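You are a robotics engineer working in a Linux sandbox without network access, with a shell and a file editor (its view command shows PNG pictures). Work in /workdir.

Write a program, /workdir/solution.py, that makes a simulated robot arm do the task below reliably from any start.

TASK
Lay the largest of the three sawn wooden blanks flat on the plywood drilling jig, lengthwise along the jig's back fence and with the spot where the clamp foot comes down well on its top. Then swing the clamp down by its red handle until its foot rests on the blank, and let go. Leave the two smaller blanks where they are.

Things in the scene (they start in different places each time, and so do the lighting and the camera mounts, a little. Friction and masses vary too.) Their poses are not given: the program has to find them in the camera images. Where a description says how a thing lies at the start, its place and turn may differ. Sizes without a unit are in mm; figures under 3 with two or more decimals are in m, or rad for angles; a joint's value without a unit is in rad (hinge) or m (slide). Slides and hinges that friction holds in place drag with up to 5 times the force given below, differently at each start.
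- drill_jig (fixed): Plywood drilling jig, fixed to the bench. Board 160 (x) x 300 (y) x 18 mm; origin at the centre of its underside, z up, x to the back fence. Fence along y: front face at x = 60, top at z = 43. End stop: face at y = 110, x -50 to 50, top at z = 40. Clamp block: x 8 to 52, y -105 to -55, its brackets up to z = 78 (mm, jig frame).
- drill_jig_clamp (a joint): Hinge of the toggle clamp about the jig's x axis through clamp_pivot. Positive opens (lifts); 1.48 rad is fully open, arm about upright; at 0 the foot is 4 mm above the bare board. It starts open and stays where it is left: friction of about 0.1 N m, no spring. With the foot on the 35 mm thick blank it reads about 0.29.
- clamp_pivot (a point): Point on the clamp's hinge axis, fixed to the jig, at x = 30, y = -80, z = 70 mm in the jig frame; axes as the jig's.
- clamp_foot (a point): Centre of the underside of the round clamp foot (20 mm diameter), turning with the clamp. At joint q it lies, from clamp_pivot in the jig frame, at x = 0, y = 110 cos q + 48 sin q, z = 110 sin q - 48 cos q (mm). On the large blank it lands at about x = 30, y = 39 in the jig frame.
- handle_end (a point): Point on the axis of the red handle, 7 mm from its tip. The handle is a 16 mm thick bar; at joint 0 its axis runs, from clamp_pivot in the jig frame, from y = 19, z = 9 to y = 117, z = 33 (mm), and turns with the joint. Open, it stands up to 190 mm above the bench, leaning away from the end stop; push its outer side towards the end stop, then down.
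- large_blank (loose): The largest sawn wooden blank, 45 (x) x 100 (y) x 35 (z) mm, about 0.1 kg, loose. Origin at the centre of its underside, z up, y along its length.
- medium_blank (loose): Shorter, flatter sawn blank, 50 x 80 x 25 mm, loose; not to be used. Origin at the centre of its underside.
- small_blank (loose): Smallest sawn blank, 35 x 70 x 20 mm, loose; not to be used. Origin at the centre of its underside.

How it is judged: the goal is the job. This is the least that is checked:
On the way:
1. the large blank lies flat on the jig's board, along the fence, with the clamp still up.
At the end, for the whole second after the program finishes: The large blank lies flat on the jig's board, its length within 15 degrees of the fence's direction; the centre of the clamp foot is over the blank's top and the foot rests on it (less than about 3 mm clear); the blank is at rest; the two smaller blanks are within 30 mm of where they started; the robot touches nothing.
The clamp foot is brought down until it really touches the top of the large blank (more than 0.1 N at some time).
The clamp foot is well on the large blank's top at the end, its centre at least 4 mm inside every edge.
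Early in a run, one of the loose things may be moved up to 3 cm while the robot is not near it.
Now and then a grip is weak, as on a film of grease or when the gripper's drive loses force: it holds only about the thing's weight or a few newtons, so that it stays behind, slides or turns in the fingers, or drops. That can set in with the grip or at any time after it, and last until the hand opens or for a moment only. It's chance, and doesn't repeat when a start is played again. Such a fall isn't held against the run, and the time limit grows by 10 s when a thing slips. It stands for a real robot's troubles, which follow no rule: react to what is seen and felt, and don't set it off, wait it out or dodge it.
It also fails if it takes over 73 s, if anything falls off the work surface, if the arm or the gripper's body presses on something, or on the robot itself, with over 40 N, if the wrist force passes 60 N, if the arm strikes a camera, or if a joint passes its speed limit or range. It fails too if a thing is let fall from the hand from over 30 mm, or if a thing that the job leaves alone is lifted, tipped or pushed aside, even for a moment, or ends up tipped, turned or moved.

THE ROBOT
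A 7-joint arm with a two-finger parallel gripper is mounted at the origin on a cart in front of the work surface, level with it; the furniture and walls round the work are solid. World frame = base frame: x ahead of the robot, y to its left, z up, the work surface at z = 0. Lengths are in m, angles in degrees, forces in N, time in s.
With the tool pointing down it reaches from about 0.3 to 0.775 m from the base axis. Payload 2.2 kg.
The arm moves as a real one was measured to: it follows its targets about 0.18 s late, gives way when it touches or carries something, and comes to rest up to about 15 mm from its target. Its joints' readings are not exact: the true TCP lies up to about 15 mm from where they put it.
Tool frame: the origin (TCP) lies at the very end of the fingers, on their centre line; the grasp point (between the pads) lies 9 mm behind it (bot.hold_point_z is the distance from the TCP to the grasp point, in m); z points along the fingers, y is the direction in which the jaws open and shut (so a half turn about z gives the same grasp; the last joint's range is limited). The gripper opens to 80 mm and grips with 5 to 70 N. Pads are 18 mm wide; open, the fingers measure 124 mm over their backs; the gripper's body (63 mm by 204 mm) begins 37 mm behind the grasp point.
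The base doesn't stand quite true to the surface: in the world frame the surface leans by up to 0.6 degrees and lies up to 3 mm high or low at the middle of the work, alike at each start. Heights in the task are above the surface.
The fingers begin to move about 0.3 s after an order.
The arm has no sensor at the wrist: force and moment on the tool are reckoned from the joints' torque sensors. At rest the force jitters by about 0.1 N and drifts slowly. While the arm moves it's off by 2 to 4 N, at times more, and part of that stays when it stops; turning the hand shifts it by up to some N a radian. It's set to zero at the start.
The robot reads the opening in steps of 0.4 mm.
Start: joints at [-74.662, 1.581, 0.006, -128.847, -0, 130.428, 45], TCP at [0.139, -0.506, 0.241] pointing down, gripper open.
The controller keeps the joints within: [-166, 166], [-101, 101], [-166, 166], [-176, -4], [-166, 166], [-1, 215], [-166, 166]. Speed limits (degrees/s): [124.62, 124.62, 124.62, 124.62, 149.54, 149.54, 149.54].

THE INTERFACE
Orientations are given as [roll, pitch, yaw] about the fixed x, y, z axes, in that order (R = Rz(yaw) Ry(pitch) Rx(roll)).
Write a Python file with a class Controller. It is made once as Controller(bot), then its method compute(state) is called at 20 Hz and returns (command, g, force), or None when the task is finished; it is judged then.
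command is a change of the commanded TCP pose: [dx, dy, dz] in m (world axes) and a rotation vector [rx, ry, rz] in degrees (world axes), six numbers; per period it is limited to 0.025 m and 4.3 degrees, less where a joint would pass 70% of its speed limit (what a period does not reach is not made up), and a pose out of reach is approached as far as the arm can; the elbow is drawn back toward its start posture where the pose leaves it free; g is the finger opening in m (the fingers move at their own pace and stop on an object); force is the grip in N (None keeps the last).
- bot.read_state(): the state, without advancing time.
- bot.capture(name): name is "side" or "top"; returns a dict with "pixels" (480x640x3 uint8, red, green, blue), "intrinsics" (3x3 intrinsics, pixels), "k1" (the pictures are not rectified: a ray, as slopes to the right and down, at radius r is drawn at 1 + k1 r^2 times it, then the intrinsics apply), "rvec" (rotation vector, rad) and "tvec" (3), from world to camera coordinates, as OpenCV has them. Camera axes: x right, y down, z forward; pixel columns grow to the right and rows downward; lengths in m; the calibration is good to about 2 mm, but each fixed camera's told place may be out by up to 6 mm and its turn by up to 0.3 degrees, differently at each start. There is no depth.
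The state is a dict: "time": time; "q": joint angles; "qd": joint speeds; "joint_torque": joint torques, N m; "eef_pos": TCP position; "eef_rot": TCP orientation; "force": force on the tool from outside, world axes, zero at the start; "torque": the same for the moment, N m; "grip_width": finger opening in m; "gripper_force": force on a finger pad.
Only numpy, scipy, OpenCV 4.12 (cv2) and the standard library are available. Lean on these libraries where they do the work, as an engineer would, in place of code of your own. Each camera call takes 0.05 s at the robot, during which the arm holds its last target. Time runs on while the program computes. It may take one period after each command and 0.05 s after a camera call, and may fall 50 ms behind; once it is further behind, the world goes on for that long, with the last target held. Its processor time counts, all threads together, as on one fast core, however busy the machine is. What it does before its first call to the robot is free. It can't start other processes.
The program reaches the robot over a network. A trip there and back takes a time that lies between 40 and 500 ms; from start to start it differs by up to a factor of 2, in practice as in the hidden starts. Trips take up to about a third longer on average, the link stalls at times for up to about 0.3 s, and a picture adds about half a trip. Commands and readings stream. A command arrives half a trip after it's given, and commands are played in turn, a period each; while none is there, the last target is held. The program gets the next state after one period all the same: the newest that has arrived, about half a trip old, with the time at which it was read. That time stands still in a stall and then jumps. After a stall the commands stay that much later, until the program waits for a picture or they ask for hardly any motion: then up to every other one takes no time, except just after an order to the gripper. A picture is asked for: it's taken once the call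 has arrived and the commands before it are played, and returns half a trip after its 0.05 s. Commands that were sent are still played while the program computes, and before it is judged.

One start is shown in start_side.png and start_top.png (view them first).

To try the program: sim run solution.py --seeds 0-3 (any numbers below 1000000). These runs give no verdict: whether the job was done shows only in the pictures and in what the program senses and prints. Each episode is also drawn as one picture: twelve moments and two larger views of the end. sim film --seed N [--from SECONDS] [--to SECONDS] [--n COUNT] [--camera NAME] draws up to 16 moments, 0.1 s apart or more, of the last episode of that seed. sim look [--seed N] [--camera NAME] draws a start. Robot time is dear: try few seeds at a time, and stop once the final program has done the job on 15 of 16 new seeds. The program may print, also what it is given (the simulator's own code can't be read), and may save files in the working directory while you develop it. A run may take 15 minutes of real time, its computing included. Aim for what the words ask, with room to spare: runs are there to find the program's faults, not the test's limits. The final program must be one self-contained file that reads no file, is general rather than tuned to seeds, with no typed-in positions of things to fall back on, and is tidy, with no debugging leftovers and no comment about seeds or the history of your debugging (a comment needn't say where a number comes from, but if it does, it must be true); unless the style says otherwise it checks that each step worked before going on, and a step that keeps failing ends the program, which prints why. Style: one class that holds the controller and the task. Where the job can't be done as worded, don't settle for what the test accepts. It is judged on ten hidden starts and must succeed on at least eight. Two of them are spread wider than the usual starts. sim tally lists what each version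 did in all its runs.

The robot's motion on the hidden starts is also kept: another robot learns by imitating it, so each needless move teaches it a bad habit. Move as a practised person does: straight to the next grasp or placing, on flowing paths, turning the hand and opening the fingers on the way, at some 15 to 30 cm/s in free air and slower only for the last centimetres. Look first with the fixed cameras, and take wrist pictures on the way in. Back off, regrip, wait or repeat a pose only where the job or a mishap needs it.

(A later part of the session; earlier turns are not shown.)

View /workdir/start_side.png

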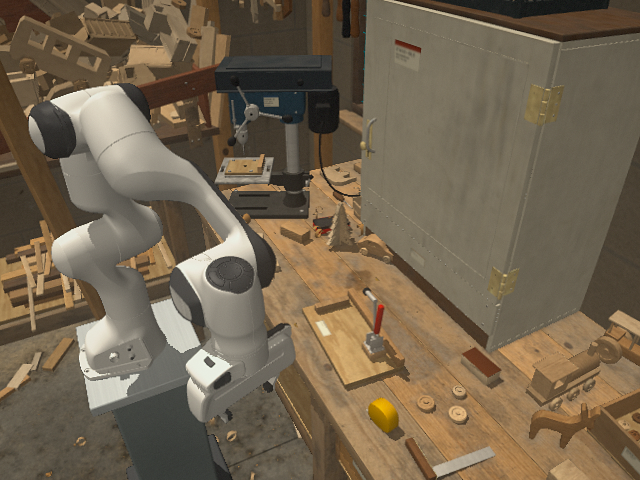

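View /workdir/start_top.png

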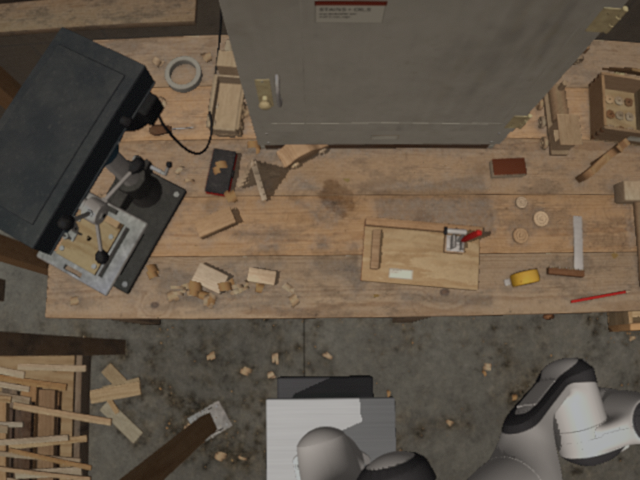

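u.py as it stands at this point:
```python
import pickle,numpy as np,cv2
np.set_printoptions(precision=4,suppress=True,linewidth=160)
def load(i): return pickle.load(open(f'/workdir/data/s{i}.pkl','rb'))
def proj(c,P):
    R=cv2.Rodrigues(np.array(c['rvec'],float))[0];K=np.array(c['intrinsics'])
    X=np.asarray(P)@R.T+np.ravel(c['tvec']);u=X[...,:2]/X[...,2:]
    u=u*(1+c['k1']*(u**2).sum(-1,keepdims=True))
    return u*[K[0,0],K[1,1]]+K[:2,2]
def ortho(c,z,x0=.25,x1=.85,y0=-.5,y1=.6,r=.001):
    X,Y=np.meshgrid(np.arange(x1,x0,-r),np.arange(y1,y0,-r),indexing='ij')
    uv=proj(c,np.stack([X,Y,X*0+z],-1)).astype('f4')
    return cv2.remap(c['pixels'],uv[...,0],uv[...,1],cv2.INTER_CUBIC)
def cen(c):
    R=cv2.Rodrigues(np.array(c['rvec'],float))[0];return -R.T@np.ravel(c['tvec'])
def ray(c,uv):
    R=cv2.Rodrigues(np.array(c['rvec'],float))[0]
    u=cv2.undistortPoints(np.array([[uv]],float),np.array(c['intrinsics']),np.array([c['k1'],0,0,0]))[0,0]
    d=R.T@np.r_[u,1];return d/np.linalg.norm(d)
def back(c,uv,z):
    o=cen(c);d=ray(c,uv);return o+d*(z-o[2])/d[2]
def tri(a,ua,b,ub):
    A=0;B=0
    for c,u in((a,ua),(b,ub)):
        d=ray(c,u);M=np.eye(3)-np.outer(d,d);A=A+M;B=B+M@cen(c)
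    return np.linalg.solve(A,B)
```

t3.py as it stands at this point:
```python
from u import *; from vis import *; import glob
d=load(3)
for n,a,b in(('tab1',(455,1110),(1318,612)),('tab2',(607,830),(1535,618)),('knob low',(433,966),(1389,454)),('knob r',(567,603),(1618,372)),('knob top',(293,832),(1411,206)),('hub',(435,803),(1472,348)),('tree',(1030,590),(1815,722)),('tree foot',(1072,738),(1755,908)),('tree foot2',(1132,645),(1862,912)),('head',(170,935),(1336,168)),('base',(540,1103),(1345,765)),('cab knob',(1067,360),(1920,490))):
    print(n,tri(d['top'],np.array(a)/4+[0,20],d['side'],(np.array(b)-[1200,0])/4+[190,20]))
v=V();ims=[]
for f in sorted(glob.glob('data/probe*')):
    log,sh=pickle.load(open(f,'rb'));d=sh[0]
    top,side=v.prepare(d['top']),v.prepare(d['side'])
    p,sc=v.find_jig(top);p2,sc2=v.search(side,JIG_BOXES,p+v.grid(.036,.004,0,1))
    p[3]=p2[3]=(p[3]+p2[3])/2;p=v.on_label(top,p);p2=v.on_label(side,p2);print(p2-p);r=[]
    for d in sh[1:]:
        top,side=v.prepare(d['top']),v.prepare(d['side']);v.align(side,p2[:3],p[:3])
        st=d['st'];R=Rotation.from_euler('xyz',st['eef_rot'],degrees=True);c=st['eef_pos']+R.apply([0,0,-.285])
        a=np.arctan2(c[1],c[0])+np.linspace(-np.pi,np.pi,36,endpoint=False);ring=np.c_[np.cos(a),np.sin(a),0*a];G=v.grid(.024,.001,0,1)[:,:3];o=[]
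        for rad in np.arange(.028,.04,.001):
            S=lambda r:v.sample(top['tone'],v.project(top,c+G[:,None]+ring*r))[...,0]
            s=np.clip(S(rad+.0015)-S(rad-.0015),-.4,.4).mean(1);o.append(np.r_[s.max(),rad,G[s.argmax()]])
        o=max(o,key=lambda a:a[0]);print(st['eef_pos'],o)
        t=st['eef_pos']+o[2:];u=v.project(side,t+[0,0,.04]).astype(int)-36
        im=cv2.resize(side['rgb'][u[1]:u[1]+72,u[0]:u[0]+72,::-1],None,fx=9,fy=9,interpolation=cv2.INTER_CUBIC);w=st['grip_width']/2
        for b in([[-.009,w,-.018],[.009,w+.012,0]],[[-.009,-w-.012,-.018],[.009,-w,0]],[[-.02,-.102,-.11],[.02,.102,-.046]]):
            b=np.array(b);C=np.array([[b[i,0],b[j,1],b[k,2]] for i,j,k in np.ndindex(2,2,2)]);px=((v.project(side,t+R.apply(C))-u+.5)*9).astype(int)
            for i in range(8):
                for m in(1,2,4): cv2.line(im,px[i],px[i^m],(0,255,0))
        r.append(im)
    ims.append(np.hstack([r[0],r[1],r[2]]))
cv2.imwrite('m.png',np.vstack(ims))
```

```bash
cd /workdir; cat > solution.py <<'E'
"""Lay the large blank on the drilling jig and swing the toggle clamp down on it.

The jig and the blanks are found by fitting the edges of box models to both cameras' pictures.
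The hand is measured in the same pictures, which takes out the camera and arm errors together.

Units are m, rad, N and s. A thing's pose is [x, y, z, yaw]. A hand pose is
[x, y, z, yaw, lean] of the TCP, lean being a tilt from upright in the plane of the jaws.
"""
from collections import deque
from itertools import product

import cv2
import numpy as np
from scipy import ndimage
from scipy.spatial.transform import Rotation

MM = 0.001
PERIOD = 0.05

# Shapes are lists of boxes, each given as [low corner, high corner] in the thing's own frame.
JIG = MM * np.array([[[-80, -150, 0], [80, 150, 18]],     # board
                     [[60, -150, 18], [80, 150, 43]],     # fence
                     [[-50, 110, 18], [50, 130, 40]]])    # end stop
JIG_LABEL = MM * np.array([[[-67, 20, 18], [-43, 80, 18]]])
BLANKS = MM * np.array([[[[-22.5, -50, 0], [22.5, 50, 35]]],
                        [[[-25, -40, 0], [25, 40, 25]]],
                        [[[-17.5, -35, 0], [17.5, 35, 20]]]])
FINGER = MM * np.array([[[-9, 0, -20], [9, 12, 0]],       # tip; y counts from the pad
                        [[-10, 6, -46], [10, 22, -20]]])  # stem
HAND = MM * np.array([[[-28, -102, -125], [28, 102, -46]],   # gripper body
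                      [[-46, -46, -300], [46, 46, -110]],    # wrist
                      [[-35, 0, -175], [35, 90, -110]]])     # wrist connector
LARGE = 0
BOARD_TOP = JIG[0, 1, 2]
BLANK_WIDTH, BLANK_LENGTH, BLANK_HEIGHT = np.ptp(BLANKS[LARGE, 0], axis=0)

# The dark round cap on top of the wrist: height over the TCP, offset away from the base, radius.
CAP_HEIGHT, CAP_OUTWARD, CAP_RADIUS = 0.285, 0.004, 0.032

# Tones (log brightness, red-blue, green-magenta) of the blanks, relative to the end stop's.
TONES = np.array([[0.06, -0.01, 0.04], [0.25, -0.36, 0.08], [0.23, -0.28, 0.08]])
TONE_SPREADS = np.array([[0.16, 0.13, 0.1], [0.14, 0.2, 0.3], [0.14, 0.2, 0.3]])

# The clamp, in the jig's frame.
PIVOT = MM * np.array([30, -80, 70])
HANDLE = MM * np.array([[0, 19, 9], [0, 117, 33]])
HANDLE_GRIP = HANDLE[0] + 0.85 * (HANDLE[1] - HANDLE[0])
HANDLE_WIDTH = 0.016
FOOT = MM * np.array([0, 110, -48])
CLAMP_OPEN, CLAMP_SHUT = 1.48, 0.29
SEAT = MM * np.array([22, 48, 18])  # under the foot, with room for a finger at the fence

# Fixtures of the cell that the hand keeps clear of, as line segments in the world frame.
KEEP_CLEAR = MM * np.array([[[399, 513, 140], [566, 428, 140]],    # edge of the drill's table
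                            [[452, 457, 306], [515, 430, 398]],    # its feed handles
                            [[620, 370, 383], [515, 430, 398]],
                            [[655, 165, 0], [700, 177, 155]],      # ribs of the toy tree
                            [[726, 120, 0], [708, 170, 155]]])
LOOKOUT = np.array([0.30, 0.12, 0.23])  # the hand here leaves both cameras a view of the bench

SPEED, TURN_RATE, ACCELERATION = 0.3, 1.3, 0.8
HOVER = 0.068          # stand-off before a grasp and height of carrying
OVER_CLAMP = 0.24      # TCP height that passes over the open clamp
LET_GO_WIDTH = 0.053
BLANK_GRIP_FORCE, HANDLE_GRIP_FORCE = 35, 25
TOUCH_FORCE, CLAMPING_FORCE, BUMP_FORCE = 6, 11, 22
FAIR_FIT, GOOD_FIT = 0.05, 0.2  # edge scores; about -0.15 on bare bench, 0.3 on a well-lit blank
ATTEMPTS = 4


class Controller:
    """The task is a generator that yields once per control period."""

    def __init__(self, bot):
        cv2.setNumThreads(1)
        self.bot = bot
        self.state = bot.read_state()
        self.hand_error = np.zeros(3)  # where the cameras see the TCP, less where it is read
        self.target = np.append(self.state["eef_pos"], [np.radians(self.state["eef_rot"][2]), 0])
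        self.sent = self.target.copy()
        self.trim = np.zeros(5)
        self.trail = deque([self.target.copy()] * 40, maxlen=40)
        self.trip = 0.2
        self.opening, self.grip_force = 0.08, BLANK_GRIP_FORCE
        self.side_correction = np.eye(3)
        self.jig = self.wood_tone = None
        self.blanks = []
        self.steps = self._task()

    def compute(self, state):
        fresh = state["time"] > self.state["time"]
        self.state = state
        try:
            next(self.steps)
        except StopIteration as end:
            print(f"Stopped: {end.value}." if end.value else "Done: the large blank is clamped.")
            return None
        self._update_trim(fresh)
        pose = self.target + self.trim - np.append(self.hand_error, [0, 0])
        step = pose - self.sent
        step /= max(1, np.linalg.norm(step[:3]) / 0.022, np.linalg.norm(step[3:]) / 0.073)
        turn = self._attitude(self.sent + step) * self._attitude(self.sent).inv()
        self.sent = self.sent + step
        return np.append(step[:3], turn.as_rotvec(degrees=True)), self.opening, self.grip_force

    # ---- The task. Each step returns None if it worked, or else what went wrong. ----

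    def _task(self):
        return (self._survey()
                or (yield from self._retry(self._lay_blank))
                or (yield from self._retry(self._shut_clamp)))

    def _retry(self, step):
        for attempt in range(ATTEMPTS):
            trouble = yield from step(again=attempt > 0)
            if not trouble:
                return None
            print(f"{self.state['time']:.1f} s: {trouble}")
        return f"{trouble}, after {ATTEMPTS} attempts"

    def _survey(self):
        for _ in range(ATTEMPTS):
            top, side = self._look("top"), self._look("side")
            if not self._find_jig(top, side):
                trouble = "the jig is not to be seen"
            elif not self._find_blanks(top, side, on_jig=False):
                trouble = "the large blank is not to be seen"
            else:
                return None
        return trouble

    def _lay_blank(self, again):
        """Bring the blank to its seat; ends with the fingers closing on the clamp's handle."""
        if again and not self._blank_under_hand():
            yield from self._stand_back()
            if not self._find_blanks(self._look("top"), self._look("side"), on_jig=True):
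                return "the large blank is not to be seen"
            if self._is_seated(self.blanks[LARGE]):
                return (yield from self._reach_handle(CLAMP_OPEN))
        return ((yield from self._pick())
                or (yield from self._place())
                or (yield from self._reach_handle(CLAMP_OPEN))
                or self._check_seat(self._look("side")))

    def _pick(self):
        grasp, self.opening = self._plan_grasp()
        hover = self._backed_off(grasp, HOVER)
        if (yield from self._move([*self._way_over_clamp(hover), hover], until=self._felt(BUMP_FORCE))):
            return "the hand met something on its way to the blank"
        yield from self._wait(0.1)
        top, side = self._look("top"), self._look("side")
        seen, moved = self._recheck_blanks(side)
        self._measure_hand(top, side)
        if not seen:
            return "the blank is no longer where it was"
        if moved:
            grasp, self.opening = self._plan_grasp()
        landed = self._felt(TOUCH_FORCE + 3)
        if ((yield from self._move([self._backed_off(grasp, 0.04), grasp], until=landed, gently=True))
                or (yield from self._settle(until=landed))):
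            return "a finger landed on something"
        self.opening, self.grip_force = 0, BLANK_GRIP_FORCE
        yield from self._await_grip()
        return None if self._holds(BLANK_WIDTH) else "the fingers did not close on the blank"

    def _place(self):
        blank, grasp = self.blanks[LARGE], np.append(self._tcp(), self.target[3:])
        seat = self._to_world(self.jig, SEAT)
        yaw = min(self._hand_yaws(self.jig[3], seat), key=lambda option: abs(option - grasp[3]))
        held = self._to_local([*blank[:3], grasp[3]], grasp[:3]) * [1, 0, 1]
        goal = np.append(self._to_world([*seat, yaw], held), [yaw, 0])
        lifted = self._backed_off(grasp, max(HOVER - blank[2], 0.04))
        way = [lifted, self._backed_off(goal, HOVER - BOARD_TOP), goal]
        bumped = self._felt(BUMP_FORCE / 2)
        yield from self._move(way, until=lambda: bumped() or not self._holds(BLANK_WIDTH), gently=True)
        touched = self._felt(TOUCH_FORCE, upward=True)
        yield from self._press(lambda depth: goal[:3] - [0, 0, depth], 0.014,
                               until=lambda: touched() or bumped() or not self._holds(BLANK_WIDTH))
        if not self._holds(BLANK_WIDTH):
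            self.opening = 0.08
            return "the blank slipped out of the fingers"
        if np.linalg.norm(self._tcp() - goal[:3]) > 0.025:
            yield from self._move([self._tcp() + [0, 0, 0.035], self._backed_off(goal, 0.085),
                                   self._backed_off(goal, 0.04)])
            yield from self._press(lambda depth: goal[:3] + [0, 0, 0.04 - depth], 0.05,
                                   until=self._felt(2 * TOUCH_FORCE, upward=True))
        return (yield from self._let_go())

    def _reach_handle(self, angle):
        """Come over the clamp with the fingers astride it, and start closing them on the handle."""
        goal = self._handle_tcp(angle)
        yaw = min(self._hand_yaws(self.jig[3], goal), key=lambda option: abs(option - self.target[3]))
        here = self._to_local(self.jig, self.target[:3])
        if self.target[2] < goal[2] - 0.05:
            way = [self._to_world(self.jig, [PIVOT[0], here[1], goal[2] + 0.015])]
        else:
            way = [np.append(goal[:2], max(goal[2] + 0.05, self.target[2]))]
        self.opening = max(self.opening, LET_GO_WIDTH)
        if (yield from self._move([*way, [*goal, yaw, 0]], until=self._felt(BUMP_FORCE))):
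            return "the hand met something on its way to the handle"
        self.opening, self.grip_force = 0, HANDLE_GRIP_FORCE
        yield
        return None

    def _shut_clamp(self, again):
        angle = CLAMP_OPEN
        if again:
            angle = self._clamp_angle(self._look("side"))
            if trouble := (yield from self._reach_handle(angle)):
                return trouble
        yield from self._await_grip()
        trouble = yield from self._swing(angle)
        if stuck := (yield from self._let_go()):
            return stuck
        yield from self._move([self._tcp() + [0, 0, 0.06]])
        if trouble:
            return trouble
        if self._clamp_angle(self._look("side")) > CLAMP_SHUT + 0.08:
            return "the clamp is not down on the blank"
        return None

    def _swing(self, angle):
        """Lead the handle round its hinge until the blank is felt to stop the foot."""
        if not self._holds(HANDLE_WIDTH):
            return "the fingers did not close on the handle"
        jammed = self._felt(BUMP_FORCE + 8)
        near, radius = CLAMP_SHUT + 0.03, np.linalg.norm(HANDLE_GRIP)
        if angle > near + 0.05:
            arc = [self._handle_tcp(a) for a in np.linspace(angle, near, 12)[1:]]
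            if (yield from self._move(arc, until=lambda: jammed() or not self._holds(HANDLE_WIDTH),
                                      speed=0.15, gently=True)):
                return "the clamp jammed" if jammed() else "the handle slipped out of the fingers"
        stopped = self._felt(CLAMPING_FORCE, upward=True)
        felt = yield from self._press(lambda depth: self._handle_tcp(near - depth / radius), 0.028,
                                      until=lambda: stopped() or jammed())
        return None if felt and self._holds(HANDLE_WIDTH) else "the foot was not felt on the blank"

    def _stand_back(self):
        """Withdraw the hand so that the cameras see the whole bench."""
        if self.opening < LET_GO_WIDTH:
            yield from self._let_go()
        here = self.target[:3]
        near_clamp = np.linalg.norm((here - self._to_world(self.jig, PIVOT))[:2]) < 0.1
        yield from self._move([[*here[:2], OVER_CLAMP if near_clamp else max(here[2], 0.12)], LOOKOUT])

    # ---- Planning ----

    def _plan_grasp(self):
        """The plainest grasp across the blank that keeps the hand clear: (hand pose, opening)."""
        blank = self.blanks[LARGE]
        points, margins = self._obstacles(blank)
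        best = (np.inf, None, None)
        for yaw, lean, slide, depth, opening in product(
                self._hand_yaws(blank[3], blank), np.radians([0, 6, -6, 12, -12, 17, -17]),
                (0, 0.012, -0.012, 0.024, -0.024), (0.018, 0.012), (0.078, 0.066, 0.057)):
            to_seat = min(abs(yaw - option) for option in self._hand_yaws(self.jig[3], self.jig))
            cost = (0.2 * abs(yaw - self.target[3]) + 0.3 * to_seat + 6 * abs(lean) + 30 * abs(slide)
                    - 150 * depth - 20 * opening)
            if cost >= best[0]:
                continue
            pads = self._to_world(blank, [0, slide, BLANK_HEIGHT - depth + self.bot.hold_point_z])
            pose = self._backed_off(np.append(pads, [yaw, lean]), -self.bot.hold_point_z)
            pose[2] = max(pose[2], blank[2] + 0.005 + (opening / 2 + 0.012) * abs(np.sin(lean)))
            swept = np.concatenate([self._fingers(opening), HAND]) - [[0, 0, HOVER], [0, 0, 0]]
            local = self._attitude(pose).inv().apply(points - pose[:3])[:, None]
            clearance = np.maximum(swept[:, 0] - local, local - swept[:, 1]).max(2).min(1)
            shortfall = np.maximum(1 - clearance / margins, 0)
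            cost += 10 * sum(shortfall[margins == margin].max() ** 2 for margin in np.unique(margins))
            if cost < best[0]:
                best = (cost, pose, opening)
        return best[1:]

    def _obstacles(self, near):
        """Points on the edges of everything round a place, and the room to leave for each."""
        fixtures = [*KEEP_CLEAR, self._on_clamp(CLAMP_OPEN, HANDLE),
                    self._on_clamp(CLAMP_OPEN, [FOOT, HANDLE[1]])]
        rims = []
        for pose, shape in [(self.jig, JIG), *zip(self.blanks, BLANKS)]:
            for box in shape:
                rims.extend(self._to_world(pose, self._corners(box)[[[1, 3], [3, 7], [7, 5], [5, 1]]]))
        rows = np.vstack([np.linspace([*a, margin], [*b, margin], 2 + int(np.linalg.norm(b - a) / 0.008))
                          for lines, margin in ((fixtures, 0.018), (rims, 0.009)) for a, b in lines])
        rows = rows[np.linalg.norm(rows[:, :2] - near[:2], axis=1) < 0.17]
        return rows[:, :3], rows[:, 3]

    @staticmethod
    def _hand_yaws(yaw, place):
        """Hand yaws that put the jaws along a thing's x axis and that the last joint can reach."""
        bearing = np.arctan2(place[1], place[0])
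        options = yaw + np.pi * np.arange(-2.5, 3)
        return options[abs(np.pi / 4 + bearing - options) < np.radians(152)]

    def _way_over_clamp(self, goal):
        """A waypoint that keeps the hand high and off the base until it is past the clamp."""
        y = min(self._on_clamp(CLAMP_OPEN, FOOT)[1] + 0.06, goal[1] - 0.03)
        if self.target[1] > y - 0.05 or self.target[2] < OVER_CLAMP - 0.05:
            return []
        x = np.interp(y, [self.target[1], goal[1]], [self.target[0], goal[0]])
        return [[max(x, 0.38), y, OVER_CLAMP]]

    def _on_clamp(self, angle, points):
        return self._to_world(self.jig, PIVOT + Rotation.from_euler("x", angle).apply(points))

    def _handle_tcp(self, angle):
        return self._on_clamp(angle, HANDLE_GRIP) - [0, 0, self.bot.hold_point_z]

    def _is_seated(self, blank):
        foot = self._to_local(blank, self._on_clamp(CLAMP_SHUT, FOOT))
        return (abs(np.sin(blank[3] - self.jig[3])) < np.sin(np.radians(8))
                and np.all(abs(foot[:2]) < BLANKS[LARGE, 0, 1, :2] - 0.007)
                and abs(self._support_height(blank) - BOARD_TOP) < 0.002)

    def _support_height(self, blank):
        """Height of the middle of the large blank's underside, resting on the bench or the jig."""
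        spots = self._to_local(self.jig, self._to_world(blank, self._face_spots(BLANKS[LARGE, 0])))
        over = ((spots[:, None, :2] > JIG[:, 0, :2]) & (spots[:, None, :2] < JIG[:, 1, :2])).all(2)
        return (over * JIG[:, 1, 2]).reshape(2, -1).max(1).mean()

    # ---- Moving and feeling ----

    def _move(self, waypoints, until=None, speed=SPEED, gently=False):
        """Flow through the waypoints; the last may carry a yaw and lean. True if cut short."""
        for pose in self._trajectory(waypoints, speed, gently):
            if until and until():
                self.target[:3] = self._tcp()
                return True
            self.target = pose
            yield
        return False

    def _trajectory(self, waypoints, speed, gently):
        """Hand poses, one per period, along the waypoints with the corners rounded."""
        corners = np.array([self.target[:3], *(point[:3] for point in waypoints)])
        path = [corners[0]]
        for before, corner, after in zip(corners, corners[1:], corners[2:]):
            legs = np.array([before, after]) - corner
            lengths = np.linalg.norm(legs, axis=1, keepdims=True) + 1e-9
            back, ahead = legs / lengths * min(lengths.min() / 2, 0.02 + lengths.min() / 5)
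            path.extend(corner + (1 - u) ** 2 * back + u ** 2 * ahead for u in np.linspace(0, 1, 20))
        path = np.array([*path, corners[-1]])
        run = np.append(0, np.cumsum(np.linalg.norm(np.diff(path, axis=0), axis=1) + 1e-9))
        gone = np.linspace(0, run[-1], 200)
        angles = np.array(waypoints[-1][3:]) if len(waypoints[-1]) == 5 else self.target[3:]
        unturned = min(0.04, 0.3 * run[-1])
        share = ndimage.gaussian_filter1d(np.interp(gone, [unturned, run[-1] - unturned], [0, 1]), 2)
        poses = np.column_stack([*(np.interp(gone, run, axis) for axis in path.T),
                                 self.target[3:] + np.outer(share, angles - self.target[3:])])

        # Turning counts as travel, so that one speed limit covers both.
        rates = np.gradient(poses, axis=0)
        wrist = np.gradient(poses[:, 3] - np.arctan2(poses[:, 1], poses[:, 0]))
        turning = np.maximum(np.linalg.norm(rates[:, 3:], axis=1), 0.8 * abs(wrist))
        stride = np.maximum(gone[1], turning * SPEED / TURN_RATE)
        bend = np.linalg.norm(np.gradient(rates[:, :3], axis=0), axis=1) / gone[1] ** 2
        limit = np.minimum(speed, np.sqrt(ACCELERATION / (ndimage.uniform_filter1d(bend, 9) + 1e-3)))
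        limit = np.minimum(limit, 0.025 + (2.2 if gently else 6) * gone[::-1])
        limit[0] = 0.02
        reach = np.cumsum(stride)
        pace = np.sqrt((limit ** 2 + 2 * ACCELERATION * abs(reach - reach[:, None])).min(1))
        times = np.append(0, np.cumsum(2 * stride[1:] / (pace[1:] + pace[:-1])))
        ticks = np.linspace(0, times[-1], int(times[-1] / PERIOD) + 2)[1:]
        return np.column_stack([np.interp(ticks, times, axis) for axis in poses.T])

    def _press(self, position_at, travel, until):
        """Creep along position_at(depth) until the condition holds. True if it came to hold."""
        for depth in np.arange(0, travel, 0.016 * PERIOD):
            if until():
                return True
            self.target[:3] = position_at(depth)
            yield
        return (yield from self._wait(self.trip + 0.3, until))

    def _settle(self, until):
        """Let the arm catch up with its target. True if the condition holds."""
        yield from self._wait(self.trip + 0.7, lambda: until()
                              or np.linalg.norm(self._tcp() - self.target[:3]) < 0.005)
        return until()

    @staticmethod
    def _wait(seconds, until=None):
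        for _ in range(round(seconds / PERIOD)):
            if until and until():
                return True
            yield
        return False

    def _await_grip(self):
        """Wait until the closing fingers have come to a stop."""
        widths = {}

        def stopped():
            widths[self.state["time"]] = self.state["grip_width"]
            recent = list(widths.values())[-3:]
            squeezing = self.state["gripper_force"] > 0.2 or recent[-1] < max(widths.values()) - 0.004
            return len(recent) == 3 and np.ptp(recent) < 0.0006 and squeezing

        yield from self._wait(self.trip + 1.6, stopped)

    def _let_go(self):
        self.opening = min(max(LET_GO_WIDTH, self.state["grip_width"] + 0.008), 0.08)
        free = min(self.state["grip_width"] + 0.012, self.opening - 0.005)
        self.target[2] = max(self.target[2], self._tcp()[2] - 0.004)
        opened = yield from self._wait(self.trip + 1.5, lambda: self.state["grip_width"] > free)
        return None if opened else "the fingers did not open"

    def _holds(self, width):
        return -0.005 < self.state["grip_width"] - width < 0.009

    def _felt(self, newtons, upward=False):
        """A test for the force on the hand having changed by so much from now."""
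        start = np.array(self.state["force"])
        if upward:
            return lambda: self.state["force"][2] - start[2] > newtons
        return lambda: np.linalg.norm(self.state["force"] - start) > newtons

    def _update_trim(self, fresh):
        """Integrate away the arm's steady error, leaving out what is only lag along the path."""
        wanted = self.target - np.append(self.hand_error, [0, 0])
        self.trail.appendleft(self.trail[0] + 0.33 * (wanted - self.trail[0]))
        on_handle = self.opening == 0 and self._holds(HANDLE_WIDTH)
        if not fresh or on_handle or np.linalg.norm(self.state["force"]) > 8:
            return
        lag = round(self.trip / PERIOD)
        recent = np.array(self.trail)[max(lag - 1, 0):lag + 9]
        recent = np.linspace(recent[:-1], recent[1:], 8).reshape(-1, 5)
        error = np.append(self.state["eef_pos"], [np.radians(self.state["eef_rot"][2]), 0]) - recent
        error[:, 3] = (error[:, 3] + np.pi) % (2 * np.pi) - np.pi
        gain = 0.75 * PERIOD / (self.trip + 0.22)
        gain /= 1 + (np.linalg.norm(np.ptp(recent[:, :3], axis=0)) / 0.09) ** 2
        self.trim[:3] -= gain * error[np.linalg.norm(error[:, :3], axis=1).argmin(), :3]
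        self.trim[3] -= gain * error[abs(error[:, 3]).argmin(), 3]
        self.trim[:3] = np.clip(self.trim[:3], -0.02, 0.02)

    def _tcp(self):
        return self.state["eef_pos"] + self.hand_error

    # ---- Finding things ----

    def _find_jig(self, top, side):
        """Try the jig's outline round the reddest spots, then bring the side camera into line."""
        handle = PIVOT + Rotation.from_euler("x", CLAMP_OPEN).apply(0.4 * HANDLE[0] + 0.6 * HANDLE[1])
        plane = self._bench_grid(handle[2], 0.002, -0.55)
        red = cv2.GaussianBlur(self._sample(top, self._redness(top), plane), (0, 0), 6)
        fits = []
        for spot in plane[self._peaks(red, 25, 4)]:
            poses = self._offsets(0.008, 0.004, np.radians(60), np.radians(2))
            poses[:, :2] = spot[:2] - self._to_world(poses, handle)[:, :2]
            fits.append(self._search(top, JIG, poses))
        score, from_top = max(fits, key=lambda fit: fit[0])
        side_score, from_side = self._search(side, JIG, from_top + self._offsets(0.044, 0.004))
        if min(score, side_score) < 0.12:
            return False
        from_top[3] = from_side[3] = (from_top[3] + from_side[3]) / 2
        # The flat label casts no shadow, so its edges give the truest position.
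        nudges = self._offsets(0.007, 0.0005)
        self.jig = self._best_of(top, JIG_LABEL, from_top + nudges)
        self._align_side(side, self._best_of(side, JIG_LABEL, from_side + nudges)[:3], self.jig[:3])
        self.wood_tone = np.median(self._face_tones(top, JIG[2], self.jig), axis=0)
        return True

    def _align_side(self, side, seen, true):
        turn = Rotation.align_vectors([seen - side["eye"]], [true - side["eye"]])[0].as_matrix()
        self.side_correction = self.side_correction @ turn
        side["rot"] = side["rot"] @ turn

    def _find_blanks(self, top, side, on_jig):
        """Search the whole bench for the three blanks. True if the large one is found."""
        side = self._wood_only(side)
        found = []
        for kind, guesses in enumerate(self._blank_guesses(top, on_jig)):
            shape, fits = BLANKS[kind], []
            for guess in guesses:
                edges, pose = self._refine([top, side], shape, guess, (0.003, 0.0015))
                outline = self._to_world(pose, self._outline(side, shape, pose))
                in_view = self._sample(side, side["wood"], outline).mean()
                colour = self._likeness(self._face_tones(top, shape[0], pose), kind).mean()
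                taken = any(np.linalg.norm((pose - other)[:2]) < 0.038 for _, other in found)
                fits.append((2 * edges / (1 + in_view) + 0.3 * colour - taken, pose))
            found.append(max(fits, key=lambda fit: fit[0]))
        if found[LARGE][0] < 0.39:
            return False
        self.blanks = [self._refine([top], shape, pose, (0.0007,))[1] for shape, (_, pose) in zip(BLANKS, found)]
        return True

    def _blank_guesses(self, top, on_jig):
        """For each blank, the poses at which the top view best shows a rectangle like it."""
        cell, yaws = 0.0025, np.radians(np.arange(0, 180, 6))
        plane = self._bench_grid(0.03, cell, self.jig[1] - 0.1)
        tone = self._sample(top, top["tone"], plane)
        lines = self._line_strengths(tone, yaws)
        allowed = on_jig | (abs(self._to_local(self.jig, plane)[..., :2]) > JIG[0, 1, :2] + 0.01).any(2)
        for kind, (half_width, half_length, height) in enumerate(BLANKS[:, 0, 1]):
            like = cv2.blur(self._likeness(tone, kind), (5, 5))
            rim = np.array([*product((-0.4, 0.4), (-1, 1), [0]), *product((-1, 1), (-0.67, 0, 0.67), [0])])
            score = np.zeros((len(yaws), *like.shape), np.float32)
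            for i, yaw in enumerate(yaws):
                shifts = self._to_world([0, 0, 0, yaw], rim * [half_width, half_length, 0])[:, :2] / cell
                for shift, on_long_side in zip(shifts, abs(rim[:, 0]) == 1):
                    line = lines[(i + on_long_side * len(yaws) // 2) % len(yaws)]
                    score[i] += np.roll(line, np.round(shift).astype(int), (1, 0))
                    score[i] += 0.7 * np.roll(like, np.round(0.65 * shift).astype(int), (1, 0))
            guesses = []
            for row, column in zip(*self._peaks(score.max(0) * allowed, 7, 10 if on_jig else 5)):
                pose = np.array([*plane[row, column, :2], 0, yaws[score[:, row, column].argmax()]])
                ray = plane[row, column] - top["eye"]
                for _ in range(2):
                    pose[2] = self._support_height(pose) if on_jig and kind == LARGE else 0
                    pose[:2] = top["eye"][:2] + ray[:2] * (pose[2] + height - top["eye"][2]) / ray[2]
                guesses.append(pose)
            yield guesses

    def _recheck_blanks(self, side):
        """Follow any blank that has been moved: (whether the large one shows, whether any moved)."""
        view = self._wood_only(side)
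        seen, moved, residuals = [], False, [np.zeros(3)]
        for kind, (shape, pose) in enumerate(zip(BLANKS, self.blanks)):
            stay_score, stay = self._search(view, shape, pose + self._offsets(0.003, 0.003))
            score, best = self._search(view, shape, pose + self._offsets(0.036, 0.004, 0.3, 0.1))
            if score > max(GOOD_FIT, stay_score + 0.06):
                stay_score, stay = score, best
            if stay_score > GOOD_FIT and np.linalg.norm((stay - pose) * [1, 1, 1, 0.05]) > 0.009:
                self.blanks[kind], moved = stay, True
            elif stay_score > GOOD_FIT:
                residuals.append((stay - pose)[:3])
            seen.append(stay_score > FAIR_FIT)
        spot = self.blanks[LARGE][:3]
        self._align_side(side, spot + np.mean(residuals, axis=0), spot)
        return seen[LARGE], moved

    def _blank_under_hand(self):
        """After a mishap: whether the blank plainly still lies below the raised hand."""
        blank = self.blanks[LARGE]
        if np.linalg.norm(self.target[:2] - blank[:2]) > 0.05 or self.target[2] < blank[2] + BLANK_HEIGHT:
            return False
        score, pose = self._search(self._wood_only(self._look("side")), BLANKS[LARGE],
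                                   blank + self._offsets(0.036, 0.004, 0.3, 0.1))
        if score > GOOD_FIT:
            self.blanks[LARGE] = pose
        return score > GOOD_FIT

    def _check_seat(self, side):
        seat = np.append(self._to_world(self.jig, SEAT), self.jig[3])
        view = self._wood_only(side)
        score, pose = self._search(view, BLANKS[LARGE], seat + self._offsets(0.004, 0.002))
        elsewhere, _ = self._search(view, BLANKS[LARGE], seat + self._offsets(0.036, 0.004, 0.3, 0.1))
        if score > max(2 * FAIR_FIT, elsewhere - 0.05) and self._is_seated(pose):
            return None
        return "the blank is not seen in its place on the jig"

    def _clamp_angle(self, side):
        """The hinge angle at which the handle covers the most red."""
        angles = np.arange(-0.1, CLAMP_OPEN + 0.15, 0.01)
        bars = np.array([self._on_clamp(angle, np.linspace(*HANDLE, 20)) for angle in angles])
        red = self._sample(side, self._redness(side), bars).mean(1)
        return min(angles[ndimage.gaussian_filter1d(red, 5).argmax()], CLAMP_OPEN)

    def _measure_hand(self, top, side):
        """Find the TCP's true place from the wrist cap seen from above and the fingers from the side."""
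        normal, moment = np.eye(3) / 0.01 ** 2, self.hand_error / 0.01 ** 2
        for view, sighting, sigma in ((top, self._sight_cap(top), 0.002), (side, self._sight_fingers(side), 0.0015)):
            if sighting:
                expected, seen = sighting
                ray = (seen - view["eye"]) / np.linalg.norm(seen - view["eye"])
                across = (np.eye(3) - np.outer(ray, ray)) / sigma ** 2
                normal, moment = normal + across, moment + across @ (seen - expected)
        error = np.linalg.solve(normal, moment)
        self.target[:3] += error - self.hand_error
        self.hand_error = error

    def _sight_cap(self, top):
        """Where the wrist cap should be and where it appears, or None."""
        centre = top["tcp"] + top["attitude"].apply([0, 0, -CAP_HEIGHT])
        centre[:2] *= 1 + CAP_OUTWARD / np.linalg.norm(centre[:2])
        places = centre + self._offsets(0.026, 0.001)[:, :3]
        ring = Rotation.from_euler("z", np.arange(0, 360, 10)[:, None], degrees=True).apply([1, 0, 0])
        inside, outside = (self._sample(top, top["tone"], places[:, None] + radius * ring)[..., 0]
                           for radius in (CAP_RADIUS - 0.0015, CAP_RADIUS + 0.0015))
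        contrast = np.clip(outside - inside, -0.4, 0.4).mean(1)
        return (centre, places[contrast.argmax()]) if contrast.max() > 0.17 else None

    def _sight_fingers(self, side):
        """Where the TCP should be and where the grey fingertips against the wood put it, or None."""
        half, reach, tcp = 90, 24, side["tcp"]
        ray = (tcp - side["eye"]) / np.linalg.norm(tcp - side["eye"])
        axes = np.linalg.svd(ray[None])[2][1:]
        span = MM * np.arange(-half - reach, half + reach + 1)
        screen = tcp + np.stack(np.meshgrid(span, span), -1) @ axes
        grey = np.clip(1 - self._sample(side, side["tone"], screen)[..., 1] / 0.7, 0, 1)

        fingers = self._fingers(side["grip_width"])
        silhouette, window = np.zeros((2, 2 * half + 1, 2 * half + 1), np.float32)
        for box in [*fingers, HAND[0] * [0.7, 1, 1]]:
            spots = np.round(side["attitude"].apply(self._corners(box)) @ axes.T / MM + half).astype(np.int32)
            cv2.fillConvexPoly(silhouette, cv2.convexHull(spots), 1)
            if box[1, 2] == 0:
                cv2.circle(window, spots.mean(0).astype(int).tolist(), 24, 1, -1)
        template = (silhouette - cv2.GaussianBlur(silhouette, (0, 0), 4)) * window
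        template -= window * template.sum() / window.sum()
        match = cv2.matchTemplate(grey, template / template[template > 0].sum(), cv2.TM_CCORR)
        _, contrast, _, at = cv2.minMaxLoc(match)
        return (tcp, tcp + MM * (np.array(at) - reach) @ axes) if contrast > 0.25 else None

    # ---- Fitting shapes to pictures ----

    def _search(self, view, shape, poses):
        return self._refine([view], shape, self._best_of(view, shape, poses), (0.002, 0.0007))

    def _best_of(self, view, shape, poses):
        pieces = self._outline(view, shape, poses[len(poses) // 2])
        return poses[self._edge_scores(view, pieces, poses).argmax()]

    def _refine(self, views, shape, pose, steps):
        """Climb to the nearby pose whose edges fit best: (score, pose)."""
        outlines = [self._outline(view, shape, pose) for view in views]
        for step in steps:
            turn = step / abs(shape).max()
            moves = self._offsets(step, step, turn, turn)
            for _ in range(3):
                scores = np.mean([self._edge_scores(view, pieces, pose + moves)
                                  for view, pieces in zip(views, outlines)], axis=0)
                pose = pose + moves[scores.argmax()]
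                if scores.argmax() == len(moves) // 2:
                    break
        return scores.max(), pose

    def _outline(self, view, shape, pose):
        """The shape's edges that the camera can see, cut into short pieces of four points."""
        eye, pieces = self._to_local(pose, view["eye"]), []
        for box in shape:
            facing = np.array([eye < box[0], eye > box[1]])
            for (a, b, c), i, j in product(((0, 1, 2), (1, 2, 0), (2, 0, 1)), (0, 1), (0, 1)):
                if facing[i, b] or facing[j, c]:
                    ends = box.copy()
                    ends[:, b], ends[:, c] = box[i, b], box[j, c]
                    count = int(np.ceil((box[1, a] - box[0, a]) / 0.034))
                    pieces.extend(np.linspace(*ends, 8 * count + 1)[1::2].reshape(count, 4, 3))
        pieces = np.array(pieces)
        middles = pieces.mean(1)[:, None, None]
        crossings = (shape - middles) / (eye - middles)
        hidden = crossings.max(2).min(2) - np.maximum(crossings.min(2).max(2), 0) > 1e-4
        return pieces[~hidden.any(1)]

    def _edge_scores(self, view, pieces, poses):
        """For each pose, how clearly the picture changes across the outline's pieces."""
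        pixels = self._project(view, self._to_world(poses, pieces))
        along = pixels[:, :, -1] - pixels[:, :, 0]
        length = np.hypot(along[..., 0], along[..., 1]) + 1e-6

        def on_pieces(image):
            samples = cv2.remap(image, pixels.reshape(len(poses), -1, 2), None, cv2.INTER_LINEAR)
            return cv2.resize(samples, (len(pieces), len(poses)), interpolation=cv2.INTER_AREA)

        across = on_pieces(view["du"]) * along[..., 1:] - on_pieces(view["dv"]) * along[..., :1]
        strength = self._edge_strength(across / length[..., None]) - 0.4
        if "wood" in view:
            strength *= on_pieces(view["wood"])
        # Edges on the ground merge with shadows, so they count for less.
        weight = length * np.where(pieces[:, :, 2].max(1) > 0, 1, 0.4)
        return (weight * strength).sum(1) / weight.sum(1)

    def _line_strengths(self, tone, yaws):
        """For each direction, a map of how strongly a short straight edge runs that way."""
        dx, dy = self._gradients(tone)
        stroke = np.zeros((11, 11), np.float32)
        stroke[5] = 1 / 11
        maps = []
        for yaw in yaws:
            kernel = cv2.warpAffine(stroke, cv2.getRotationMatrix2D((5, 5), -np.degrees(yaw), 1), (11, 11))
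            across = cv2.addWeighted(dx, -np.sin(yaw), dy, np.cos(yaw), 0)
            maps.append(self._edge_strength(cv2.filter2D(across, -1, kernel)))
        return maps

    @staticmethod
    def _edge_strength(gradient):
        size = np.sqrt(np.einsum("...i,...i", gradient, gradient))
        return size / (size + 0.05)

    def _likeness(self, tones, kind):
        distance = (tones - self.wood_tone - TONES[kind]) / TONE_SPREADS[kind]
        return np.exp(-0.5 * (distance ** 2).sum(-1)).astype(np.float32)

    def _face_tones(self, view, box, pose):
        return self._sample(view, view["tone"], self._to_world(pose, self._face_spots(box))[None])[0]

    @staticmethod
    def _peaks(score, spacing, count):
        index = np.flatnonzero((score == ndimage.maximum_filter(score, spacing)) & (score > 0))
        return np.unravel_index(index[np.argsort(-score.flat[index])[:count]], score.shape)

    # ---- Pictures ----

    def _look(self, name):
        """Take a picture, and keep with it the camera's model and the hand's readings."""
        before = self.bot.read_state()["time"]
        shot = self.bot.capture(name)
        self.state = self.bot.read_state()
        self.trip = (self.trip + np.clip(self.state["time"] - before - PERIOD, 0.04, 0.7)) / 2
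        rot = cv2.Rodrigues(np.asarray(shot["rvec"], float))[0]
        rgb = np.asarray(shot["pixels"], np.float32)
        tone = cv2.transform(np.log(rgb + 12), np.array([[1 / 3, 1 / 3, 1 / 3], [2, 0, -2], [-2, 4, -2]]))
        tone = cv2.GaussianBlur(tone, (0, 0), 0.6)
        du, dv = self._gradients(tone)
        return {"rgb": rgb, "tone": tone, "du": du, "dv": dv,
                "rot": rot @ self.side_correction if name == "side" else rot,
                "eye": -rot.T @ np.ravel(shot["tvec"]),
                "intrinsics": np.array(shot["intrinsics"], float), "k1": shot["k1"],
                "tcp": np.array(self.state["eef_pos"]), "grip_width": self.state["grip_width"],
                "attitude": Rotation.from_euler("xyz", self.state["eef_rot"], degrees=True)}

    @staticmethod
    def _wood_only(view):
        """The view with the edges of grey things, such as the robot, left out of every fit."""
        grey = (view["tone"][..., 1] < 0.3).astype(np.uint8)
        grey = cv2.dilate(cv2.morphologyEx(grey, cv2.MORPH_OPEN, np.ones((3, 3))), np.ones((5, 5)))
        return {**view, "wood": 1 - grey.astype(np.float32)}

    @staticmethod
    def _redness(view):
        red, green, blue = cv2.split(view["rgb"])
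        return np.clip((red - 2 * green + blue) / (red + green + blue + 30) * (red > blue), 0, 0.2)

    @staticmethod
    def _gradients(image):
        return cv2.Sobel(image, -1, 1, 0, scale=1 / 8), cv2.Sobel(image, -1, 0, 1, scale=1 / 8)

    def _sample(self, view, image, points):
        return cv2.remap(image, self._project(view, points), None, cv2.INTER_LINEAR)

    @staticmethod
    def _project(view, points):
        x, y, z = view["rot"] @ (points.reshape(-1, 3) - view["eye"]).T
        scale = (1 + view["k1"] * (x * x + y * y) / (z * z)) / z
        (fx, _, cx), (_, fy, cy), _ = view["intrinsics"]
        pixels = np.stack([fx * scale * x + cx, fy * scale * y + cy], -1, dtype=np.float32)
        return pixels.reshape(*points.shape[:-1], 2)

    # ---- Geometry ----

    @staticmethod
    def _to_world(poses, points):
        """Points of a thing's frame in the world frame, for one pose or for an array of poses."""
        poses, points = np.asarray(poses, float), np.asarray(points, float)
        x, y, z, yaw = poses.T.reshape(4, *poses.shape[:-1], *[1] * (points.ndim - 1))
        px, py, pz = np.moveaxis(points, -1, 0)
        cos, sin = np.cos(yaw), np.sin(yaw)
        return np.stack([x + cos * px - sin * py, y + sin * px + cos * py, z + pz], -1)

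    def _to_local(self, pose, points):
        return self._to_world([0, 0, 0, -pose[3]], np.subtract(points, pose[:3]))

    @staticmethod
    def _attitude(pose):
        return Rotation.from_euler("xyz", [np.pi + pose[4], 0, pose[3]])

    def _backed_off(self, pose, distance):
        return np.append(pose[:3] - self._attitude(pose).apply([0, 0, distance]), pose[3:])

    @staticmethod
    def _fingers(opening):
        finger = FINGER + [0, opening / 2, 0]
        return np.concatenate([finger, np.sort(finger * [1, -1, 1], axis=1)])

    @staticmethod
    def _corners(box):
        return np.array(list(product(*box.T)))

    @staticmethod
    def _face_spots(box):
        """Points spread over a box's top face, in rows from one end to the other."""
        xs, ys = np.linspace(box[0, :2] + 0.005, box[1, :2] - 0.005, 8).T
        return np.stack(np.meshgrid(xs, ys, box[1, 2]), -1).reshape(-1, 3)

    @staticmethod
    def _bench_grid(height, cell, from_y):
        """A level grid of points over the part of the bench that the arm can reach."""
        xs, ys = np.arange(0.31, 0.77, cell), np.arange(from_y, 0.56, cell)
        return np.stack(np.meshgrid(xs, ys, height), -1)[:, :, 0]

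    @staticmethod
    def _offsets(reach, step, turn=0, turn_step=1):
        """A grid of level shifts and turns of a pose; the middle one is zero."""
        shifts, turns = np.arange(-reach, reach + 1e-9, step), np.arange(-turn, turn + 1e-9, turn_step)
        return np.stack(np.meshgrid(shifts, shifts, 0, turns), -1).reshape(-1, 4)
E
cat > off.py <<'E'
from u import *; import solution as S, time
st0=load(0)['st']
class Bot:
    hold_point_z=.009
    def __init__(s,d): s.d=d
    def read_state(s): return s.d.get('st',st0)
    def capture(s,n): return s.d[n]
if __name__=='__main__':
    F=pickle.load(open('F.pkl','rb'))
    for s in range(60):
        c=S.Controller(Bot(load(s)));t=time.process_time();r=c._survey();t1=time.process_time();g,o=c._plan_grasp();t2=time.process_time()
        b=[x.copy() for x in c.blanks];side=c._wood_only(c._look('side'));f=[c._search(side,S.BLANKS[k],b[k]+c._offsets(.003,.003)) for k in range(3)]
        h=c._backed_off(g,S.HOVER);T=c._trajectory([*c._way_over_clamp(h),h],.3,False)
        print(s,r,((b[0][:2]-F[s,0][0,2:4])*1e3).round(0),'g',(c._to_local(b[0],g[:3])*1e3).round(),np.degrees(g[3:]).round(),o,'t %.2f %.2f'%(t1-t,t2-t1),len(T)/20,[((p-q)[:2]*1e3).round().tolist() for (e,p),q in zip(f,b) if e>.2],c._clamp_angle(side).__round__(2),bool(c._check_seat(side)))
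    import glob
    for f in sorted(glob.glob('data/probe*')):
        log,sh=pickle.load(open(f,'rb'));B=Bot(sh[0]);c=S.Controller(B);c._survey()
        for d in sh[1:]:
            B.d=d;top,side=c._look('top'),c._look('side');t=time.process_time();r=c._recheck_blanks(side);c._measure_hand(top,side);print(r,c.hand_error,c._sight_fingers(side) is None,time.process_time()-t)
E
OMP_NUM_THREADS=1 python3 off.py
```

```text
0 None [-1. -0.] g [ 3. -0. 20.] [-36.  17.] 0.078 t 0.34 0.02 3.6 [[-1.0, -5.0], [-3.0, -2.0]] 1.42 True
1 None [-1. -0.] g [ 0.  0. 17.] [83.  0.] 0.078 t 0.29 0.00 3.35 [[-1.0, 1.0], [-1.0, 2.0]] 1.35 True
2 None [-1.  0.] g [ 0.  0. 17.] [-52.   0.] 0.078 t 0.28 0.00 3.6 [[-2.0, -9.0], [-1.0, -3.0]] 1.44 True
3 None [0. 2.] g [ 0.  0. 17.] [30.  0.] 0.078 t 0.30 0.00 3.2 [[0.0, -6.0]] 1.39 False
4 None [ 1. -0.] g [ 0.  0. 17.] [59.  0.] 0.078 t 0.29 0.00 2.8 [[-1.0, 2.0], [-4.0, 5.0]] 1.48 True
5 None [-0.  1.] g [ 0.  0. 17.] [-65.   0.] 0.066 t 0.28 0.00 3.3 [[0.0, -1.0], [-1.0, -1.0]] 1.39 True
6 None [-0. -0.] g [ 0.  0. 17.] [24.  0.] 0.078 t 0.29 0.00 3.2 [[-1.0, 2.0], [-1.0, 1.0]] 1.36 True
7 None [-0.  1.] g [  3. -24.  20.] [-69.  17.] 0.078 t 0.28 0.03 3.1 [[1.0, -3.0]] 1.43 True
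8 None [1. 0.] g [ 0.  0. 17.] [85.  0.] 0.078 t 0.27 0.00 3.35 [[-2.0, -1.0]] 1.41 True
9 None [0. 0.] g [ 0.  0. 17.] [78.  0.] 0.078 t 0.27 0.00 3.5 [[0.0, 3.0]] 1.43 True
10 None [-0.  1.] g [ 0.  0. 17.] [-26.   0.] 0.078 t 0.27 0.00 3.5 [[-3.0, 1.0]] 1.35 True
11 None [1. 1.] g [ 0.  0. 17.] [29.  0.] 0.078 t 0.29 0.00 3.55 [] 1.48 True
12 None [ 1. -1.] g [ 0.  0. 17.] [96.  0.] 0.078 t 0.25 0.00 3.4 [[-2.0, 2.0], [-3.0, 0.0]] 1.48 True
13 None [ 1. -0.] g [ 0.  0. 17.] [64.  0.] 0.078 t 0.27 0.00 3.2 [[-2.0, 1.0]] 1.46 True
14 None [-1. -0.] g [ 0.  0. 17.] [-19.   0.] 0.078 t 0.27 0.00 3.45 [[-2.0, 0.0]] 1.47 True
15 None [1. 1.] g [ 0.  0. 17.] [-5.  0.] 0.078 t 0.29 0.00 3.6 [[-2.0, 1.0], [-2.0, 2.0]] 1.42 True
16 None [ 1. -0.] g [ 0.  0. 17.] [58.  0.] 0.078 t 0.28 0.00 2.75 [[-2.0, 0.0], [0.0, 2.0]] 1.35 True
17 None [1. 0.] g [-0. 12. 17.] [50.  0.] 0.078 t 0.29 0.00 3.6 [[-2.0, 0.0]] 1.43 True
18 None [ 0. -0.] g [ 0.  0. 17.] [-67.   0.] 0.078 t 0.26 0.00 3.3 [[0.0, 1.0]] 1.45 True
19 None [ 1. -0.] g [ 0.  0. 17.] [9. 0.] 0.078 t 0.27 0.00 3.1 [[-2.0, -1.0], [-2.0, 3.0]] 1.42 True
20 None [1. 1.] g [ 0.  0. 17.] [3. 0.] 0.078 t 0.27 0.00 3.25 [[-3.0, -1.0]] 1.32 True
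21 None [ 1. -1.] g [ 0. 12. 17.] [-29.   0.] 0.078 t 0.28 0.01 3.1 [[-2.0, 3.0]] 1.36 False
22 None [-1. -0.] g [  3. -12.  20.] [-53.  17.] 0.078 t 0.27 0.02 3.7 [[2.0, -3.0], [-2.0, -1.0]] 1.38 True
23 None [ 1. -1.] g [-0. 12. 17.] [58.  0.] 0.078 t 0.25 0.00 3.65 [[0.0, 3.0]] 1.45 True
24 None [0. 0.] g [ 0.  0. 17.] [80.  0.] 0.078 t 0.27 0.00 3.0 [[-1.0, 1.0], [-2.0, 4.0]] 1.37 True
25 None [-0.  0.] g [ 0.  0. 17.] [107.   0.] 0.078 t 0.27 0.00 3.55 [[-2.0, 2.0]] 1.45 False
26 None [ 1. -0.] g [ 0.  0. 17.] [-16.   0.] 0.078 t 0.27 0.00 3.5 [[1.0, 1.0], [-2.0, 0.0]] 1.36 True
27 None [ 1. -0.] g [ 0.  0. 17.] [21.  0.] 0.078 t 0.28 0.00 2.8 [[-1.0, 1.0], [1.0, 3.0]] 1.37 True
28 None [0. 0.] g [ 0.  0. 17.] [10.  0.] 0.078 t 0.26 0.00 3.25 [[-1.0, 0.0]] 1.45 True
29 None [ 1. -1.] g [ 0.  0. 17.] [79.  0.] 0.078 t 0.27 0.00 3.6 [[-2.0, 3.0]] 1.33 True
30 None [ 1. -0.] g [ 0.  0. 17.] [-6.  0.] 0.078 t 0.27 0.00 3.05 [[-2.0, 1.0]] 1.44 True
31 None [ 0. -1.] g [ 0.  0. 17.] [44.  0.] 0.078 t 0.30 0.00 3.1 [[-1.0, 1.0], [-3.0, -0.0]] 1.32 True
32 None [0. 1.] g [ 0.  0. 17.] [-69.   0.] 0.078 t 0.30 0.00 3.4 [[1.0, 0.0], [-2.0, 1.0], [-1.0, -1.0]] 1.36 True
33 None [-0.  0.] g [ 0.  0. 17.] [-1.  0.] 0.078 t 0.29 0.00 3.2 [[-1.0, 3.0]] 1.41 True
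34 None [-1. -2.] g [-0. 12. 17.] [39.  0.] 0.078 t 0.29 0.01 3.7 [[3.0, 6.0], [-2.0, 3.0], [-2.0, 4.0]] 1.33 True
35 None [-0. -1.] g [ 0.  0. 17.] [57.  0.] 0.078 t 0.26 0.00 2.85 [[-1.0, -1.0], [-1.0, 1.0]] 1.41 True
36 None [1. 0.] g [ 0.  0. 17.] [-44.   0.] 0.078 t 0.28 0.00 3.3 [[-1.0, -1.0]] 1.4 True
37 None [-0.  0.] g [ 3. 24. 18.] [-8. 17.] 0.066 t 0.29 0.04 3.8 [[-2.0, -1.0], [-2.0, -1.0]] 1.43 True
38 None [-0.  0.] g [ 0.  0. 17.] [-52.   0.] 0.078 t 0.28 0.00 2.85 [[1.0, 0.0], [-2.0, -4.0]] 1.38 True
39 None [-0. -1.] g [ 0.  0. 17.] [3. 0.] 0.066 t 0.25 0.01 3.35 [[0.0, 1.0]] 1.48 True
40 None [1. 1.] g [ 0.  0. 17.] [54.  0.] 0.078 t 0.27 0.00 3.45 [[-1.0, 1.0]] 1.48 True
41 None [-1. -2.] g [ 0.  0. 17.] [51.  0.] 0.078 t 0.27 0.00 3.6 [[2.0, 9.0]] 1.44 True
42 None [1. 0.] g [ 0.  0. 17.] [0. 0.] 0.078 t 0.30 0.00 3.35 [[0.0, 3.0], [-4.0, 0.0]] 1.33 True
43 None [1. 1.] g [ 0.  0. 17.] [85.  0.] 0.078 t 0.29 0.00 3.35 [[-2.0, 2.0], [-3.0, 0.0]] 1.47 True
44 None [ 2. -1.] g [ 0.  0. 17.] [69.  0.] 0.078 t 0.29 0.00 3.25 [[-3.0, 2.0]] 1.45 True
45 None [-0.  0.] g [ 0.  0. 17.] [-56.   0.] 0.078 t 0.29 0.00 2.8 [[-2.0, 2.0]] 1.46 False
46 None [-0. -0.] g [ 0.  0. 17.] [-9.  0.] 0.078 t 0.29 0.00 3.0 [[-3.0, 0.0]] 1.33 True
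47 None [ 1. -1.] g [ 0.  0. 17.] [11.  0.] 0.078 t 0.28 0.00 2.8 [[-2.0, 1.0], [-2.0, 2.0]] 1.45 True
48 None [ 1. -0.] g [ 0.  0. 17.] [46.  0.] 0.078 t 0.29 0.00 3.05 [[0.0, 0.0], [-2.0, 2.0]] 1.43 True
49 None [1. 0.] g [ 3. 24. 18.] [ 8. 17.] 0.066 t 0.29 0.04 3.7 [[-3.0, 1.0], [-2.0, 1.0]] 1.44 True
50 None [1. 1.] g [ 0.  0. 17.] [-1.  0.] 0.078 t 0.27 0.00 3.1 [[-1.0, 0.0]] 1.31 False
51 None [ 1. -2.] g [ 0.  0. 17.] [-51.   0.] 0.078 t 0.31 0.00 3.05 [[-1.0, 2.0], [-1.0, 0.0]] 1.48 True
52 None [1. 0.] g [ 0.  0. 17.] [87.  0.] 0.078 t 0.28 0.00 3.25 [[-2.0, 0.0]] 1.42 True
53 None [ 0. -1.] g [ 0.  0. 17.] [-75.   0.] 0.078 t 0.24 0.00 3.3 [[-1.0, 4.0], [-1.0, 4.0], [0.0, 3.0]] 1.43 True
54 None [-0. -1.] g [ 0.  0. 17.] [63.  0.] 0.078 t 0.25 0.00 3.35 [[-1.0, -1.0]] 1.48 True
55 None [ 1. -1.] g [ 0.  0. 17.] [38.  0.] 0.066 t 0.26 0.00 2.95 [[-1.0, 1.0]] 1.41 True
56 None [1. 0.] g [ 0.  0. 17.] [-64.   0.] 0.078 t 0.28 0.00 3.3 [[-2.0, 1.0]] 1.35 True
57 None [1. 0.] g [-0. 12. 17.] [-69.   0.] 0.078 t 0.27 0.00 3.2 [[-1.0, 1.0], [-1.0, 4.0]] 1.36 True
58 None [ 1. -2.] g [ 0.  0. 17.] [-64.   0.] 0.066 t 0.27 0.00 3.3 [[-2.0, 2.0]] 1.48 True
59 None [-0.  0.] g [ 0.  0. 17.] [24.  0.] 0.078 t 0.26 0.00 3.2 [[1.0, -1.0], [-3.0, -2.0]] 1.38 True
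(np.True_, True) [-0.007  -0.0045 -0.0026] False 0.051088508999999505
(np.True_, False) [-0.0059 -0.004  -0.0024] False 0.04590510799999947
(np.True_, False) [-0.0078 -0.0025 -0.0046] False 0.04666100800000095
(np.True_, False) [-0.007  -0.0013 -0.0071] False 0.04509665699999843
(np.True_, True) [-0.0069 -0.0009 -0.0084] False 0.047106138000000186
(np.True_, False) [-0.0056 -0.0019 -0.0044] False 0.0470327079999997
(np.True_, True) [-0.0001  0.0017 -0.0059] False 0.04657613699999885
(np.True_, True) [-0.001   0.0011 -0.0032] False 0.046302987000000684
(np.True_, False) [-0.0021  0.0022 -0.0043] False 0.047975679000000326
(np.True_, False) [-0.0018  0.0033 -0.0051] False 0.04580675700000114
(np.True_, False) [-0.0026  0.0036 -0.0056] False 0.04819836799999777
(np.True_, False) [-0.0005  0.0015 -0.0025] False 0.0488556090000003
```

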